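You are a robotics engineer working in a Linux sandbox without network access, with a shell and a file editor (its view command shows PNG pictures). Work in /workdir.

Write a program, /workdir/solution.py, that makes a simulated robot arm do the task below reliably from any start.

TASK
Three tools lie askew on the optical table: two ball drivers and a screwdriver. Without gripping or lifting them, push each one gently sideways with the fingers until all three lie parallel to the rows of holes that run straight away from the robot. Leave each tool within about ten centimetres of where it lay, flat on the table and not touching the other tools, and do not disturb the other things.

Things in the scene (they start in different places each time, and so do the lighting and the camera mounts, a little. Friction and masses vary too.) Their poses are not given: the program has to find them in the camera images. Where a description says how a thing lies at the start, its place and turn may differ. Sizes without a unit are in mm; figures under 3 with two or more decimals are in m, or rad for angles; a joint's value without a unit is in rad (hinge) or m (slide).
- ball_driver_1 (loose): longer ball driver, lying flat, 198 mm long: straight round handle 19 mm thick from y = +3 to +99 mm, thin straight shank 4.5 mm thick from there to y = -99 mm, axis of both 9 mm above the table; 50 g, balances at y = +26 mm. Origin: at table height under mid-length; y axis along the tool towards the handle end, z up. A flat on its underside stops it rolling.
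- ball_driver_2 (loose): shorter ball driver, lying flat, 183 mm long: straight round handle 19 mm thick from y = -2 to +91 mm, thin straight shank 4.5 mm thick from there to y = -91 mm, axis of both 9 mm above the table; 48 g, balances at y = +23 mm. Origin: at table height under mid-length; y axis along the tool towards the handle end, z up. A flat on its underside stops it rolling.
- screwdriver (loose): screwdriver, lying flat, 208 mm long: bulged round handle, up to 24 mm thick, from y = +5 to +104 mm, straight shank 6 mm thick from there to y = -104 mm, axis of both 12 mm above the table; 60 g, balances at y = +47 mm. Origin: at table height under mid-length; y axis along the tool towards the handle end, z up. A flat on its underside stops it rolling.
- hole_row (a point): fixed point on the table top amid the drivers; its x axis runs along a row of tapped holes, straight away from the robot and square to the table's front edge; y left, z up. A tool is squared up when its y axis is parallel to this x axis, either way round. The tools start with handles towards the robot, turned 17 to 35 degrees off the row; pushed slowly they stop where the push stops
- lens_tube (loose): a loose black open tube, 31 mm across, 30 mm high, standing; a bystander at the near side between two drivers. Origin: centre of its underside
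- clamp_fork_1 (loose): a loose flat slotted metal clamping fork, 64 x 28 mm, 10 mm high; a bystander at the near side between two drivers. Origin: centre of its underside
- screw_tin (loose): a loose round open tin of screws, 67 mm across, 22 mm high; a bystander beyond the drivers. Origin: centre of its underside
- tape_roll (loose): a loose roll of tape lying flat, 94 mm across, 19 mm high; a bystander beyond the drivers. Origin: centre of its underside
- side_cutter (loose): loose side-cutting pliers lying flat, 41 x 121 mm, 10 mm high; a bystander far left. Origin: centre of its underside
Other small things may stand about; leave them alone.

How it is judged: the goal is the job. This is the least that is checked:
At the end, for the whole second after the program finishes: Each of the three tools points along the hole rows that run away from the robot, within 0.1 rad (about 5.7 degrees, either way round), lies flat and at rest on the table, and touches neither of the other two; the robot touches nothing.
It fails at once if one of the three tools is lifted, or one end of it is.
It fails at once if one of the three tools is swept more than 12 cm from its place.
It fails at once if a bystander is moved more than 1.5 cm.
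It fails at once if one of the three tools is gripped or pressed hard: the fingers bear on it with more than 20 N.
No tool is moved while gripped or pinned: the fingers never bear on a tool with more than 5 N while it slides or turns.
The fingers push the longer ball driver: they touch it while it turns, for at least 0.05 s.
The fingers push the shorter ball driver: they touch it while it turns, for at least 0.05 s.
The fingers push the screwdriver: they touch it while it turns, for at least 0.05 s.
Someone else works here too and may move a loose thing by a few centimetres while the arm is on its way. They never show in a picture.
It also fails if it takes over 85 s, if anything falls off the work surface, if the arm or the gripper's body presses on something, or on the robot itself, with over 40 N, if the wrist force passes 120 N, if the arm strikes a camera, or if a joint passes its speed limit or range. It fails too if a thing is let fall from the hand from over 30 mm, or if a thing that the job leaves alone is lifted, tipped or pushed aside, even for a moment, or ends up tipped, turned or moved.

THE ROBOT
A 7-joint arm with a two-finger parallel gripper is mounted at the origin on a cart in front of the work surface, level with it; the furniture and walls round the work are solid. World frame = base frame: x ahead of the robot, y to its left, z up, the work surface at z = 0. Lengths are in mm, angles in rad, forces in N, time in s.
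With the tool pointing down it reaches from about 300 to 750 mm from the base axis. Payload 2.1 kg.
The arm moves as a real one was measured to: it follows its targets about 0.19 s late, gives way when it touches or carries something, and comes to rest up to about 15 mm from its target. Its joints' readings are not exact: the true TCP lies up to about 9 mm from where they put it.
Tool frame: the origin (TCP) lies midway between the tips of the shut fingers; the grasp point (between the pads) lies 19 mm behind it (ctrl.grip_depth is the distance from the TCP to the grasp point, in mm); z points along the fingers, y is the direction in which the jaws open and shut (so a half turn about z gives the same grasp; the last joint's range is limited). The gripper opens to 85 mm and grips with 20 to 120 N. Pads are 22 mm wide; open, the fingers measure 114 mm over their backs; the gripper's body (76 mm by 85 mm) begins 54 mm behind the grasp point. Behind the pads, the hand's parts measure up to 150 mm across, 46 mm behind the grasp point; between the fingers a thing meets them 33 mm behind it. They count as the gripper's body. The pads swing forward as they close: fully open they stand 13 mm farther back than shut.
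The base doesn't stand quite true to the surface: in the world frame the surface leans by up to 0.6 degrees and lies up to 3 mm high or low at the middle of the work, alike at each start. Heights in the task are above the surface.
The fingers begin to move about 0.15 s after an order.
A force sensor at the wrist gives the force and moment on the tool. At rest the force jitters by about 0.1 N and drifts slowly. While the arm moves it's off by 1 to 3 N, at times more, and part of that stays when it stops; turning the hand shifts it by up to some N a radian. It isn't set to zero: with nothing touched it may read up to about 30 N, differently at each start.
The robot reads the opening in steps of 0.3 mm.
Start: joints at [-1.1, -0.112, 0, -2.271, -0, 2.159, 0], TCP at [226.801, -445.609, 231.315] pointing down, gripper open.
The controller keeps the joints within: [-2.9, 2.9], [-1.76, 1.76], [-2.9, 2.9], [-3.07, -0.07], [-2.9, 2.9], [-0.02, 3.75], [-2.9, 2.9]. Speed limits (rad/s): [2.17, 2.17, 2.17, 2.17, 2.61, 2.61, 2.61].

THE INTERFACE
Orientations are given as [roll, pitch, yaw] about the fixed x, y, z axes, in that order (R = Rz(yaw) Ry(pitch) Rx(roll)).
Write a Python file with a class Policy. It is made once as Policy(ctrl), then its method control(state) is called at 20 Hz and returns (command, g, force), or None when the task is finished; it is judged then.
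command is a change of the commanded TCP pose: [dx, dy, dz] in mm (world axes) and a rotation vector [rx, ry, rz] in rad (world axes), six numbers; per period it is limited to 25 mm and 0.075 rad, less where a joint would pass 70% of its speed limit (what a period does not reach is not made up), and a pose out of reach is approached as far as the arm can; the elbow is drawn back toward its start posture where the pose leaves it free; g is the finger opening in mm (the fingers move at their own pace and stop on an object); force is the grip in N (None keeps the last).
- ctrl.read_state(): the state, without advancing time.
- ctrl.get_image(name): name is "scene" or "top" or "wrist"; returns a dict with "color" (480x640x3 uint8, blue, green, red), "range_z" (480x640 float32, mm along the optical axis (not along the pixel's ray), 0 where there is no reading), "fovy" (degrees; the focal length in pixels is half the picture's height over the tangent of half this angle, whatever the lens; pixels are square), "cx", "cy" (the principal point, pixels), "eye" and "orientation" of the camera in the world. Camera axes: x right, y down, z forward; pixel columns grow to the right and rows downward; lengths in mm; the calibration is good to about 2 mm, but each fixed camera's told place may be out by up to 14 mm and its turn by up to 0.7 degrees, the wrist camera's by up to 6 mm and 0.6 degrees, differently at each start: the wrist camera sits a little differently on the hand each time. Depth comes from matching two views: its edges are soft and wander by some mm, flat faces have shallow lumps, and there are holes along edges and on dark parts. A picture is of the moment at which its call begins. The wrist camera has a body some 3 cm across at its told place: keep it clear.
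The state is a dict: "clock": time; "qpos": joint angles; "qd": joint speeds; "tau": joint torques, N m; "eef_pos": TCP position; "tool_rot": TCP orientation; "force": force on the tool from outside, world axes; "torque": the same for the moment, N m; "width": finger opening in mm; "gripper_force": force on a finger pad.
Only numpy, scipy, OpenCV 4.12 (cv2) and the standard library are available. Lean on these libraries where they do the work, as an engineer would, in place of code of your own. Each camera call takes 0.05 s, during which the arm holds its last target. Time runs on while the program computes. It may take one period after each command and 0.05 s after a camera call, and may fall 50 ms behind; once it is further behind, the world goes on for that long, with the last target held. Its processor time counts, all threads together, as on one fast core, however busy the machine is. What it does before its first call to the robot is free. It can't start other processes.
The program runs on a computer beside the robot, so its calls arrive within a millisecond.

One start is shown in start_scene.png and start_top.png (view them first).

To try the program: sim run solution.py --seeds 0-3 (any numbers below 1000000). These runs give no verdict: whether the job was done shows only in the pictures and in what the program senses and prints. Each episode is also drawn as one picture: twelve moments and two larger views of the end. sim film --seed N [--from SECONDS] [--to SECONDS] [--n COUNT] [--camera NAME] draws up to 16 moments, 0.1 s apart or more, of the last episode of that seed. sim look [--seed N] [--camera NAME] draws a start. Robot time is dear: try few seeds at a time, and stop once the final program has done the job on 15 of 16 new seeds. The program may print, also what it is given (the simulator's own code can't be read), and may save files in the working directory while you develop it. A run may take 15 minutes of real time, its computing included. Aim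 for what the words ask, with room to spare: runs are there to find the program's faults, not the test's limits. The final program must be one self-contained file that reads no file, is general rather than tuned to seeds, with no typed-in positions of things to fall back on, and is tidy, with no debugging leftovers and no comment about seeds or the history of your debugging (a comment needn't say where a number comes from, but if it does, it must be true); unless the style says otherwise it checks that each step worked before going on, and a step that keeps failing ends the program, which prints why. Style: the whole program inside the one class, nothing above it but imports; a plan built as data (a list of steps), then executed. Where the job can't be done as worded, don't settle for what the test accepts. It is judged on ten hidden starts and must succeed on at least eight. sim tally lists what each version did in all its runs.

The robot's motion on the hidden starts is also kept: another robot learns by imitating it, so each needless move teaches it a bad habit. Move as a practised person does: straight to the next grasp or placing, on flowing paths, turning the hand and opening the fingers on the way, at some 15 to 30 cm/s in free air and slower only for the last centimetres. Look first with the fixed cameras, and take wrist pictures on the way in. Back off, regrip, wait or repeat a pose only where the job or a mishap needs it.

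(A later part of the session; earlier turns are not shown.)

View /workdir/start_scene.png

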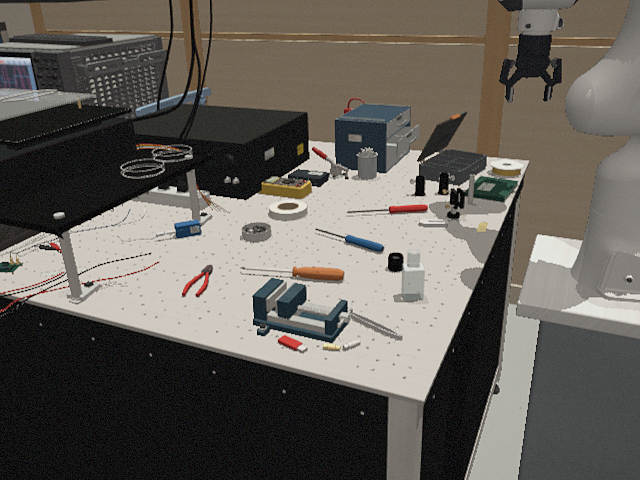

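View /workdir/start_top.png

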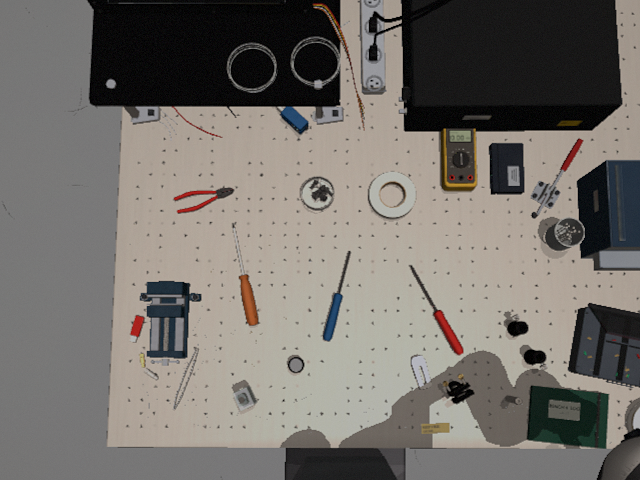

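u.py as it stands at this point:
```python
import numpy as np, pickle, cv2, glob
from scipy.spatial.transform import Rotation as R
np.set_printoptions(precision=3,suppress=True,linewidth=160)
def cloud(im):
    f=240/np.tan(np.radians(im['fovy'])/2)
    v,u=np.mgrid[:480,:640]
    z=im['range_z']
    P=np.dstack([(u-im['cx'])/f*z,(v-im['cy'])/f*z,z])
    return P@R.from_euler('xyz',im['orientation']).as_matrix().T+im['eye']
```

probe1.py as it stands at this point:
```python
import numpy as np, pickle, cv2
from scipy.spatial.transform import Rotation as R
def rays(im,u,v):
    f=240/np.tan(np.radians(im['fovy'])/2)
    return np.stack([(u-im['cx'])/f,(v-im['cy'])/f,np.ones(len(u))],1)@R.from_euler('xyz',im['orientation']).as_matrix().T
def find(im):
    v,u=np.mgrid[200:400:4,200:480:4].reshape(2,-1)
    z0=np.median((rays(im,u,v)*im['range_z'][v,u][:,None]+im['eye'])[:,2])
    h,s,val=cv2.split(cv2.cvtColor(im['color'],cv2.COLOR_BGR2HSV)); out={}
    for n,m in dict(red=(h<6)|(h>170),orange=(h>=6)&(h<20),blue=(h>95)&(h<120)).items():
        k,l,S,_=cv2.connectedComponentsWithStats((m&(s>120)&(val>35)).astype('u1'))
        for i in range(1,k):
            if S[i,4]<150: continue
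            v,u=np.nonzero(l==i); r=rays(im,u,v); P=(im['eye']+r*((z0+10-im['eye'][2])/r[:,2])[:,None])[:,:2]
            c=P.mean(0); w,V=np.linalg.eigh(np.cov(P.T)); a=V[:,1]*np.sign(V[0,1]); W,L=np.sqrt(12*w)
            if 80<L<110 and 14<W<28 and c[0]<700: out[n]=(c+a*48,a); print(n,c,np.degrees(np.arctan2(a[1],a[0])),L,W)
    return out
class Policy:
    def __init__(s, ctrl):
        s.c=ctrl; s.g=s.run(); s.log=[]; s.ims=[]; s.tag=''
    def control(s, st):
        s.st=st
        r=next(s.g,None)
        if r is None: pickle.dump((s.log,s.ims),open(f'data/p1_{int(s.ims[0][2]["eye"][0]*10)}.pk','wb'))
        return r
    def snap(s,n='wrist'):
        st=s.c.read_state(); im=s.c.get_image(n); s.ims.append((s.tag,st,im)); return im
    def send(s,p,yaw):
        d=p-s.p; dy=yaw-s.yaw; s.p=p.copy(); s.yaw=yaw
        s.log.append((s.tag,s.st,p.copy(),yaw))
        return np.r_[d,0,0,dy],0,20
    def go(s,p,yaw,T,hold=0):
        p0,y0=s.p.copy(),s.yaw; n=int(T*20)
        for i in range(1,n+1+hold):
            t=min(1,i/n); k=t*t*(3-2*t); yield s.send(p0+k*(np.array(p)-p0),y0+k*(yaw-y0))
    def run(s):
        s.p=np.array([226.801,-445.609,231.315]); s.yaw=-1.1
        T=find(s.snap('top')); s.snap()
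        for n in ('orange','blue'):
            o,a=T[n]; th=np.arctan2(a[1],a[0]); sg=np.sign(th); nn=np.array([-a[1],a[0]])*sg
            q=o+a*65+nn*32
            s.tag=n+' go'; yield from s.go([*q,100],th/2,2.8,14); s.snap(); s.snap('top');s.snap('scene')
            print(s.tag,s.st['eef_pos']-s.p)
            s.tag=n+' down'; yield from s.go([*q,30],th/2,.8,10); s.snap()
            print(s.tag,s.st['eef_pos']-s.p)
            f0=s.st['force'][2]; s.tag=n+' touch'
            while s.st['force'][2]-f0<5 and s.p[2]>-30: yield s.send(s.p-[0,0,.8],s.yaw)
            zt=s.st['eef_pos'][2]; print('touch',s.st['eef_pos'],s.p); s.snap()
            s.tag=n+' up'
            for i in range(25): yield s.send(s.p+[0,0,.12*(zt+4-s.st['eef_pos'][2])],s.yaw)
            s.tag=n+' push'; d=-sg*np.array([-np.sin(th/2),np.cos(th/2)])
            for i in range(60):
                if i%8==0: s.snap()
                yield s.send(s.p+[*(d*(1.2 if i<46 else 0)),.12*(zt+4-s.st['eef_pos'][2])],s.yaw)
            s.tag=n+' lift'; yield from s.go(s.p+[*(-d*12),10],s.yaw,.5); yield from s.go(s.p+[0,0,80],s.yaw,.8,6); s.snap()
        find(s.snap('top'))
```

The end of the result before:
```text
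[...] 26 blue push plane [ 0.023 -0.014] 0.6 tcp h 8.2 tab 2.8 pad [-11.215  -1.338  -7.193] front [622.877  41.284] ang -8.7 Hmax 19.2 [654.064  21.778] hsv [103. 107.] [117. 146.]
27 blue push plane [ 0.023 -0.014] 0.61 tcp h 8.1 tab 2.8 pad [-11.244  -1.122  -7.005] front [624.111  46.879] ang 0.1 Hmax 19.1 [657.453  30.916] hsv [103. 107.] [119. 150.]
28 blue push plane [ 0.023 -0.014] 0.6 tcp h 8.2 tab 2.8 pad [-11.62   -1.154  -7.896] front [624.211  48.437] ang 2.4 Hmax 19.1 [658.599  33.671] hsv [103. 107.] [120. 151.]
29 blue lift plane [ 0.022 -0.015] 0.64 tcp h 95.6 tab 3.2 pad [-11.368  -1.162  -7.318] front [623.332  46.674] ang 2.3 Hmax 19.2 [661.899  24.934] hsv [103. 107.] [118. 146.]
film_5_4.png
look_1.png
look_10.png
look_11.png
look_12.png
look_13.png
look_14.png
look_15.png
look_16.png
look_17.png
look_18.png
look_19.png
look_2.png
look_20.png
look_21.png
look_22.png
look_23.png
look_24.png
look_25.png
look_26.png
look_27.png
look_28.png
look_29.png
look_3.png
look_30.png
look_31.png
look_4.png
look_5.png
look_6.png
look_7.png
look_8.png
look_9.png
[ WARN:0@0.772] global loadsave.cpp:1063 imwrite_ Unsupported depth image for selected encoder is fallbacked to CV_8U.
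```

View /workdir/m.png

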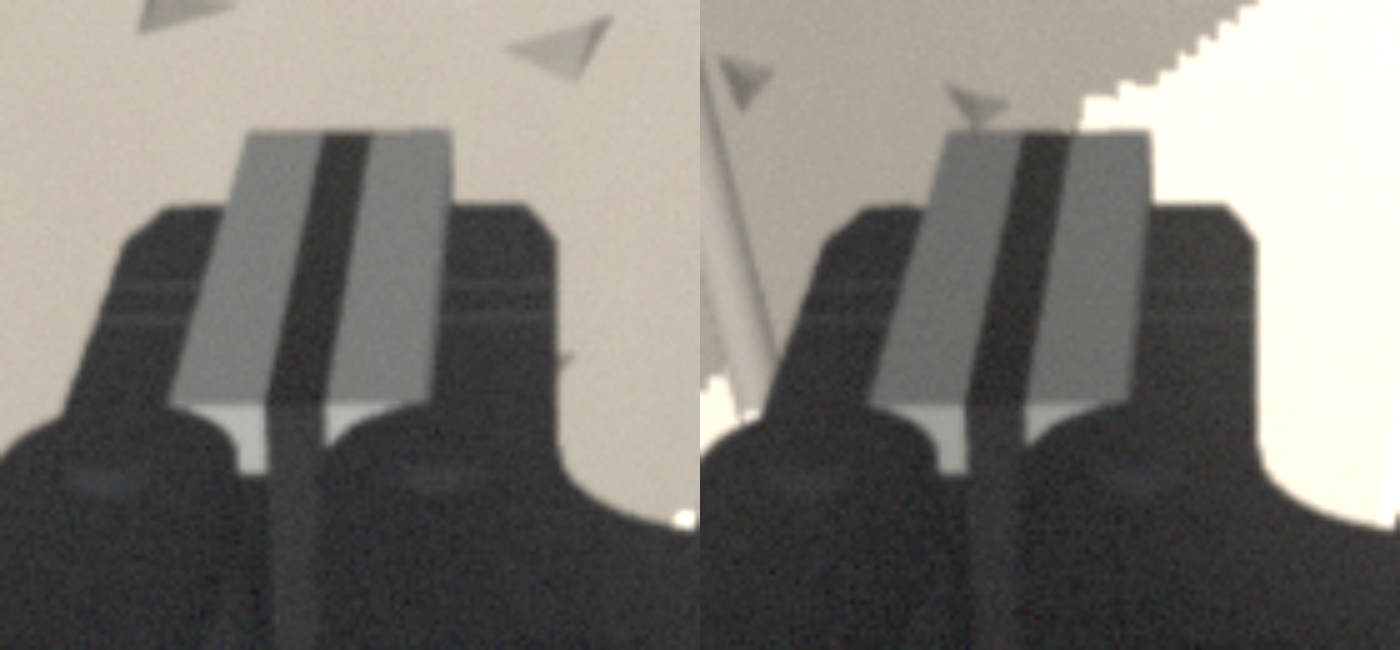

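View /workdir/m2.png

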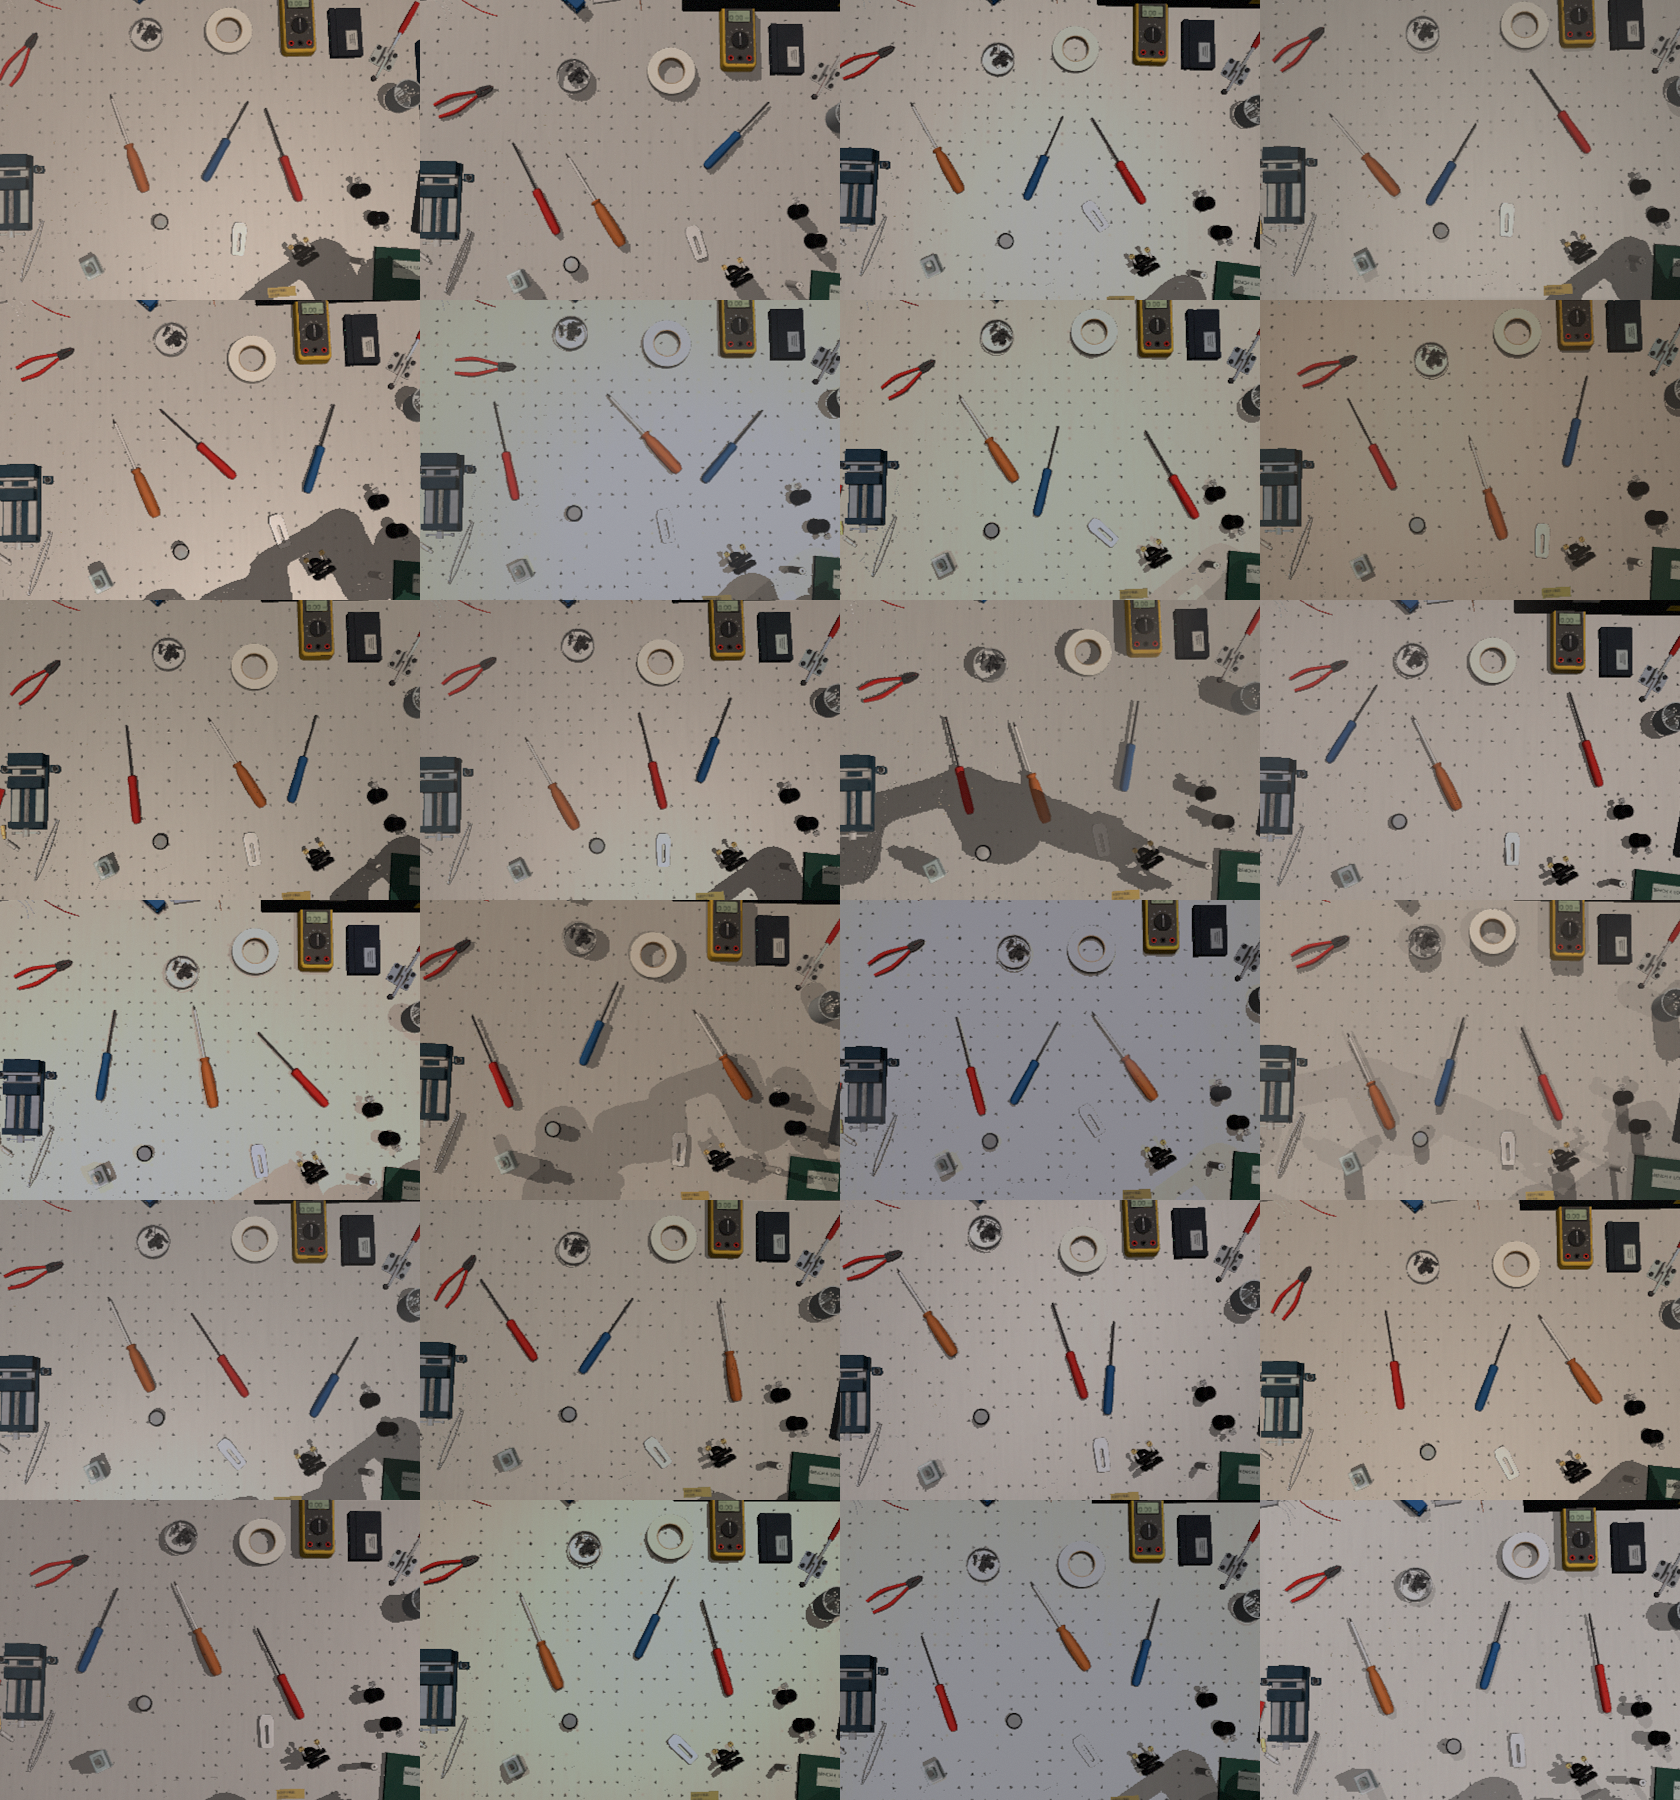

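```bash
cd /workdir; python3 - <<'E'
s=open('probe1.py').read()
s=s[:s.index("        T=find(s.snap('top'))")].replace("dy],0,20","dy],38,20").replace('p1_','p2_')+'''        s.snap('top'); s.tag='go'
        for i,c in enumerate(s.go([670,200,90],0,3,4)):
            if i%10==9 and i>20: s.snap()
            yield c
        s.tag='down'; yield from s.go([670,200,25],0,.7,6); s.snap()
        f0=s.st['force'][2]; s.tag='touch'
        while s.st['force'][2]-f0<4 and s.p[2]>-30: yield s.send(s.p-[0,0,.8],s.yaw)
        print('touch',s.st['eef_pos'],s.p,s.st['width']); s.snap(); s.snap()
'''
open('probe2.py','w').write(s)
E
sim run probe2.py --seeds 2-3; sim run probe2.py --seeds 5
for s in $(seq 40 135); do sim look --seed $s --camera top | awk '{print $2}' | xargs -I{} cp {} data/look$s.png; done
for s in $(seq 10 33); do cp pics/look_$((s-2)).png data/look$s.png; done;  for s in 1 2 3 4 5 6; do cp pics/look_$s.png data/look$s.png; done
cat > b.py <<'E'
from u import *
out=[]
for f in sorted(glob.glob('data/look*.png'),key=lambda f:int(f[9:-4])):
    I=cv2.imread(f); wb=np.median(I[200:400:4,200:480:4].reshape(-1,3),0)
    J=cv2.transform(I,np.diag(150/wb)); h,s,v=cv2.split(cv2.cvtColor(J,cv2.COLOR_BGR2HSV)); D=I.copy(); txt=''
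    for n,hc,pv in (('r',0,25),('o',12,5),('b',107,22)):
        m=(abs((h.astype(int)-hc+90)%180-90)<=(12 if n=='b' else 5))&(s>55)&(v>30)
        k,l,S,_=cv2.connectedComponentsWithStats(m.astype('u1')); cnt=0
        for i in range(1,k):
            if S[i,4]<150: continue
            P=np.argwhere(l==i)[:,::-1]*1.95; c=P.mean(0); w,V=np.linalg.eigh(np.cov(P.T)); a=-V[:,1]*np.sign(V[1,1]); W,L=np.sqrt(12*w)
            if 78<L<115 and 13<W<30:
                if c[0]>540*1.95: txt+=' [clamp %.0f %.0f]'%(L,W); continue
                cnt+=1; th=np.arctan2(-a[0],-a[1]); txt+=' %s %.0f %.0f %.0f s%d|'%(n,L,W,np.degrees(th),np.median(s[l==i]))
                p=c+a*pv
                for t in (th,0):
                    a=np.array([-np.sin(t),-np.cos(t)]); nn=np.array([a[1],-a[0]]); off=0 if t else -np.sign(th)*16
                    for (x0,x1,y0,y1) in ((-48-pv,48-pv,-10,10),(48-pv,145-pv,-1,1),(85-pv,107-pv,off-33,off+33))[2 if t else 0:]:
                        cv2.polylines(D,[np.int32([(p+a*x+nn*y)/1.95 for x,y in((x0,y0),(x1,y0),(x1,y1),(x0,y1))])],True,(0,255,0))
        if cnt!=1: txt+=' !!!!'+n
    print(f[9:-4],txt); D=D[140:400,160:560].copy(); cv2.putText(D,f[9:-4],(5,20),0,.7,(255,255,255),2); out.append(cv2.resize(D,(280,182),interpolation=cv2.INTER_AREA))
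for j in (0,1): cv2.imwrite(f'm{j}.png',np.vstack([np.hstack(out[63*j+i:63*j+i+7]) for i in range(0,63,7)]))
o=[]
for f in glob.glob('data/p2*'):
    log,ims=pickle.load(open(f,'rb')); o.append(np.hstack([cv2.resize(ims[j][2]['color'][250:420,130:430],None,fx=2,fy=2) for j in (1,4,-1)]))
cv2.imwrite('m2.png',np.vstack(o))
E
python3 b.py
```

View /workdir/m0.png

View /workdir/m1.png

View /workdir/m2.png

```text
seed 2: ran (7.25 s)
  peaks (forces smoothed over 0.04 s; joint_speed as a share of its limit): {'wrist_N': 6.04, 'joint_speed': 0.36}; upsets: ['ball_driver_1 was moved 19 mm at 2.2 s']
  printed:
    touch [662.48467639 195.91350666   6.38601991] [670.  200.    3.4] 37.99
seed 3: ran (7.35 s)
  peaks (forces smoothed over 0.04 s; joint_speed as a share of its limit): {'wrist_N': 7.39, 'joint_speed': 0.36}; upsets: ['ball_driver_1 was moved 25 mm at 1.5 s']
  printed:
    touch [662.50850845 195.9247646    6.34247764] [670.  200.    1.8] 37.99
seed 2 drawn, picture: /workdir/pics/film_7_2.png
seed 3 drawn, picture: /workdir/pics/film_7_3.png
2 run
seed 5: ran (7.35 s)
  peaks (forces smoothed over 0.04 s; joint_speed as a share of its limit): {'wrist_N': 8.37, 'joint_speed': 0.36}
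  printed:
    touch [662.48631182 195.91235071   6.3287389 ] [670.  200.    1.8] 37.99
seed 5 drawn, picture: /workdir/pics/film_8_5.png
1 run
1  r 94 18 30 s201| o 97 22 30 s177| b 93 17 -24 s187|
2  r 94 18 29 s200| o 96 23 25 s175| b 91 17 -42 s185|
3  r 94 17 38 s204| o 96 21 39 s177| b 93 17 -30 s186|
4  r 95 17 15 s208| o 98 23 19 s186| b 93 16 -28 s177|
5  r 93 17 19 s211| o 95 22 23 s190| b 92 16 -28 s174|
6  r 93 17 38 s164| o 95 22 34 s147| b 92 16 -31 s118|
10  r 93 17 20 s169| o 94 21 20 s139| b 91 16 -29 s129|
11  r 96 18 26 s199| o 98 22 32 s174| b 92 18 -44 s185|
12  r 93 17 31 s208| o 93 21 29 s182| b 92 16 -24 s185|
13  r 95 18 35 s159| o 96 22 40 s142| b 94 17 -31 s125|
14  r 95 18 48 s198| o 98 22 24 s173| b 94 18 -17 s182|
15  r 94 17 12 s167| o 97 22 43 s150| b 93 16 -40 s113|
16  r 95 18 31 s208| o 94 21 33 s184| b 93 16 -14 s184|
17  r 94 17 27 s157| o 98 22 18 s143| b 94 17 -13 s129|
18  r 93 18 6 s200| o 95 21 32 s175| b 92 17 -16 s186|
19  r 93 17 14 s184| o 94 21 29 s137| b 91 17 -20 s185|
20  r 94 18 14 s195| o 95 22 18 s132| b 92 15 -9 s105|
21  r 92 17 18 s202| o 95 21 26 s147| b 91 16 -32 s120|
22  r 95 18 43 s208| o 95 21 11 s186| b 92 17 -10 s178|
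23  r 92 18 23 s201| o 95 22 32 s176| b 92 17 -23 s186|
24  r 95 17 15 s209| o 97 22 36 s160| b 93 16 -29 s178|
25  r 94 18 23 s155| o 96 22 25 s138| b 92 16 -16 s129|
26  r 94 17 34 s168| o 94 21 25 s151| b 91 17 -30 s143|
27  r 91 17 34 s205| o 94 22 9 s180| b 92 17 -35 s188|
28  r 95 17 19 s203| o 95 22 34 s178| b 95 17 -4 s188|
29  r 93 17 9 s202| o 96 22 35 s176| b 93 17 -21 s186|
30  r 94 18 26 s203| o 94 22 25 s164| b 93 17 -24 s149|
31  r 94 18 16 s210| o 95 22 22 s186| b 90 16 -25 s181|
32  r 94 17 19 s210| o 95 22 33 s187| b 92 17 -15 s183|
33  r 95 18 11 s204| o 95 22 23 s176| b 93 17 -17 s186|
40  r 96 18 13 s161| o 98 22 24 s150| b 94 17 -38 s134|
41  r 95 17 43 s125| o 96 22 34 s153| b 94 17 -15 s176|
42  r 91 17 26 s151| o 96 22 32 s141| b 93 16 -28 s114|
43  r 95 17 25 s210| o 94 22 25 s187| b 93 16 -27 s178|
44  r 94 18 42 s200| o 96 22 26 s176| b 94 17 -24 s185|
45  r 95 18 43 s200| o 95 22 34 s175| b 93 17 -27 s185|
46  r 95 17 20 s210| o 97 22 33 s135| b 92 16 -26 s161|
47  r 94 17 11 s206| o 96 22 29 s180| b 94 18 -34 s190|
48  r 94 17 19 s202| o 93 22 33 s176| b 91 17 -29 s187|
49  r 94 17 30 s165| o 96 22 26 s151| b 93 16 -23 s138|
50  r 94 18 34 s199| o 94 22 25 s174| b 92 17 -31 s182|
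51  r 94 18 19 s211| o 96 22 23 s188| b 92 17 -11 s181|
52  r 93 18 20 s198| o 94 22 21 s172| b 91 18 -32 s182|
53  r 93 18 37 s202| o 97 22 28 s177| b 92 17 -23 s187|
54  r 95 17 20 s153| o 94 22 37 s140| b 92 16 -24 s113|
55  r 95 18 21 s211| o 97 22 28 s184| b 93 16 -10 s191|
56  r 94 18 34 s200| o 95 22 28 s175| b 94 16 -22 s185|
57  r 94 18 15 s205| o 96 21 25 s179| b 93 17 -21 s189|
58  r 92 17 30 s151| o 95 21 31 s135| b 92 16 -28 s122|
59  r 94 17 12 s203| o 95 22 23 s179| b 93 17 -10 s183|
60  r 94 18 43 s174| o 97 23 22 s174| b 95 16 -21 s142|
61  r 95 18 40 s209| o 96 22 22 s185| b 95 16 -14 s183|
62  r 96 17 25 s207| o 97 22 13 s182| b 93 17 -11 s185|
63  r 93 17 11 s156| o 94 21 20 s135| b 93 16 -35 s130|
64  r 97 18 22 s211| o 96 22 28 s189| b 93 16 -28 s173|
65  r 95 18 14 s199| o 95 22 16 s173| b 94 17 -45 s181|
66  r 95 18 15 s204| o 93 21 31 s128| b 93 16 -33 s185|
67  r 92 18 9 s204| o 95 22 7 s179| b 93 17 -16 s188|
68  r 93 18 20 s165| o 97 23 36 s165| b 93 17 -25 s134|
69  r 92 17 27 s153| o 96 22 31 s161| b 92 16 -18 s121|
70  r 93 17 35 s163| o 95 22 34 s150| b 93 17 -50 s132|
71  r 92 16 28 s139| o 94 20 25 s93| !!!!b
72  r 93 17 24 s155| o 95 22 18 s146| b 92 17 -33 s126|
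73  r 94 18 36 s202| o 96 22 12 s177| b 94 17 -26 s185|
74  r 94 18 31 s199| o 97 23 44 s174| b 92 18 -33 s185|
75  r 93 18 24 s208| o 95 21 33 s184| b 92 16 -12 s185|
76  r 95 18 36 s201| o 97 22 17 s175| b 94 17 -19 s185|
77  r 93 17 16 s200| o 95 22 25 s175| b 93 17 -24 s186|
78  r 95 17 38 s202| o 97 21 26 s177| b 93 17 -34 s188|
79  r 96 17 20 s148| o 98 22 29 s135| b 93 17 -38 s118|
80  r 95 17 41 s203| o 97 22 34 s177| b 93 17 -5 s188|
81  r 93 17 27 s165| o 93 21 40 s136| b 91 17 -41 s127|
82  r 91 17 28 s211| o 95 22 24 s188| b 91 16 -25 s179|
83  r 94 17 30 s154| o 97 22 23 s141| b 93 17 -34 s115|
84  r 96 18 35 s206| o 98 22 22 s174| b 95 17 -23 s177|
85  r 92 18 20 s158| o 96 22 22 s148| b 92 16 -17 s120|
86  r 94 18 18 s149| o 96 23 14 s131| b 93 17 -28 s125|
87  r 92 18 33 s202| o 96 23 24 s177| b 92 17 -34 s187|
88  r 94 17 26 s203| o 97 22 21 s178| b 94 17 -38 s187|
89  r 96 18 26 s203| o 96 22 40 s177| b 92 17 -31 s186|
90  r 94 18 15 s155| o 97 22 29 s122| b 95 17 -13 s119|
91  r 96 18 30 s208| o 96 22 39 s182| b 94 17 -11 s193|
92  r 92 17 10 s166| o 95 22 11 s155| b 92 16 -26 s141|
93  r 92 17 16 s156| o 95 21 21 s144| b 90 16 -19 s118|
94  r 93 18 16 s203| o 95 22 31 s181| b 91 17 -6 s194|
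95  r 95 18 27 s209| o 96 22 19 s186| b 93 17 -26 s186|
96  r 93 17 30 s167| o 95 22 29 s153| b 91 16 -19 s134|
97  r 94 18 39 s165| o 96 22 17 s149| b 94 17 -40 s137|
98  r 92 17 22 s171| o 94 21 9 s152| b 91 16 -34 s124|
99  r 93 18 40 s211| o 93 21 26 s186| b 92 17 -18 s180|
100  r 93 17 26 s152| o 95 21 28 s133| b 93 16 -18 s111|
101  r 92 17 27 s202| o 95 21 17 s176| b 92 17 -35 s185|
102  r 95 17 24 s163| o 96 22 13 s145| b 92 17 -22 s141|
103  r 94 17 24 s204| o 96 21 40 s180| b 93 17 -38 s184|
104  r 95 18 21 s200| o 97 22 42 s175| b 95 17 -23 s184|
105  r 94 17 19 s209| o 95 23 45 s186| b 93 17 -23 s180|
106  r 96 18 21 s199| o 96 22 14 s173| b 93 17 -34 s183|
107  r 96 18 33 s207| o 96 22 20 s182| b 92 17 -20 s186|
108  r 96 17 16 s204| o 95 22 19 s178| b 93 18 -24 s188|
109  r 95 17 20 s203| o 97 21 26 s177| b 93 17 -38 s186|
110  r 94 18 25 s200| o 97 22 31 s175| b 93 17 -17 s185|
111  r 96 19 25 s195| o 98 22 42 s168| b 95 18 -23 s181|
112  r 94 18 19 s203| o 96 22 33 s176| b 92 17 -30 s186|
113  r 92 16 21 s168| o 94 21 16 s151| b 91 16 -28 s134|
114  r 94 17 30 s213| o 98 23 16 s192| b 93 16 -27 s174|
115  r 95 17 42 s147| o 96 20 12 s118| b 93 17 -34 s181|
116  r 97 18 34 s171| o 97 22 19 s154| b 94 16 -21 s123|
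117  r 91 18 23 s197| o 96 22 21 s171| b 92 17 -32 s181|
118  r 93 18 27 s204| o 95 22 27 s180| b 92 17 -30 s190|
119  r 94 16 17 s204| o 97 22 32 s178| b 92 17 -38 s181|
120  r 92 17 26 s211| o 95 22 36 s189| b 93 16 -20 s179|
121  r 91 18 19 s161| o 95 22 23 s146| b 90 16 -33 s135|
122  r 94 17 19 s147| o 95 21 18 s128| b 78 29 -81 s96| b 94 17 -37 s130| !!!!b
123  r 94 18 20 s199| o 97 23 8 s174| b 93 18 -28 s182|
124  r 94 17 40 s200| o 96 22 19 s175| b 92 17 -35 s184|
125  r 93 17 8 s153| o 95 21 21 s145| b 92 16 -19 s114|
126  r 95 18 31 s204| o 97 23 21 s178| b 94 17 -11 s187|
127  r 96 18 37 s169| o 95 21 15 s150| b 94 16 -21 s145|
128  r 96 18 19 s199| o 96 22 31 s173| b 93 17 -22 s183|
129  r 94 18 31 s205| o 96 23 31 s179| b 96 17 -36 s189|
130  r 93 18 15 s208| o 95 22 24 s184| b 91 17 -34 s188|
131  r 92 17 22 s209| o 96 22 17 s183| b 92 17 -30 s191|
132  r 93 18 24 s202| o 95 22 36 s176| b 93 17 -30 s185|
133  r 93 18 17 s186| o 96 22 29 s177| b 93 17 -18 s136|
134  r 93 18 22 s200| o 99 23 25 s175| b 96 17 -29 s181|
135  r 94 18 19 s189| o 95 22 21 s150| b 91 17 -15 s166|
```

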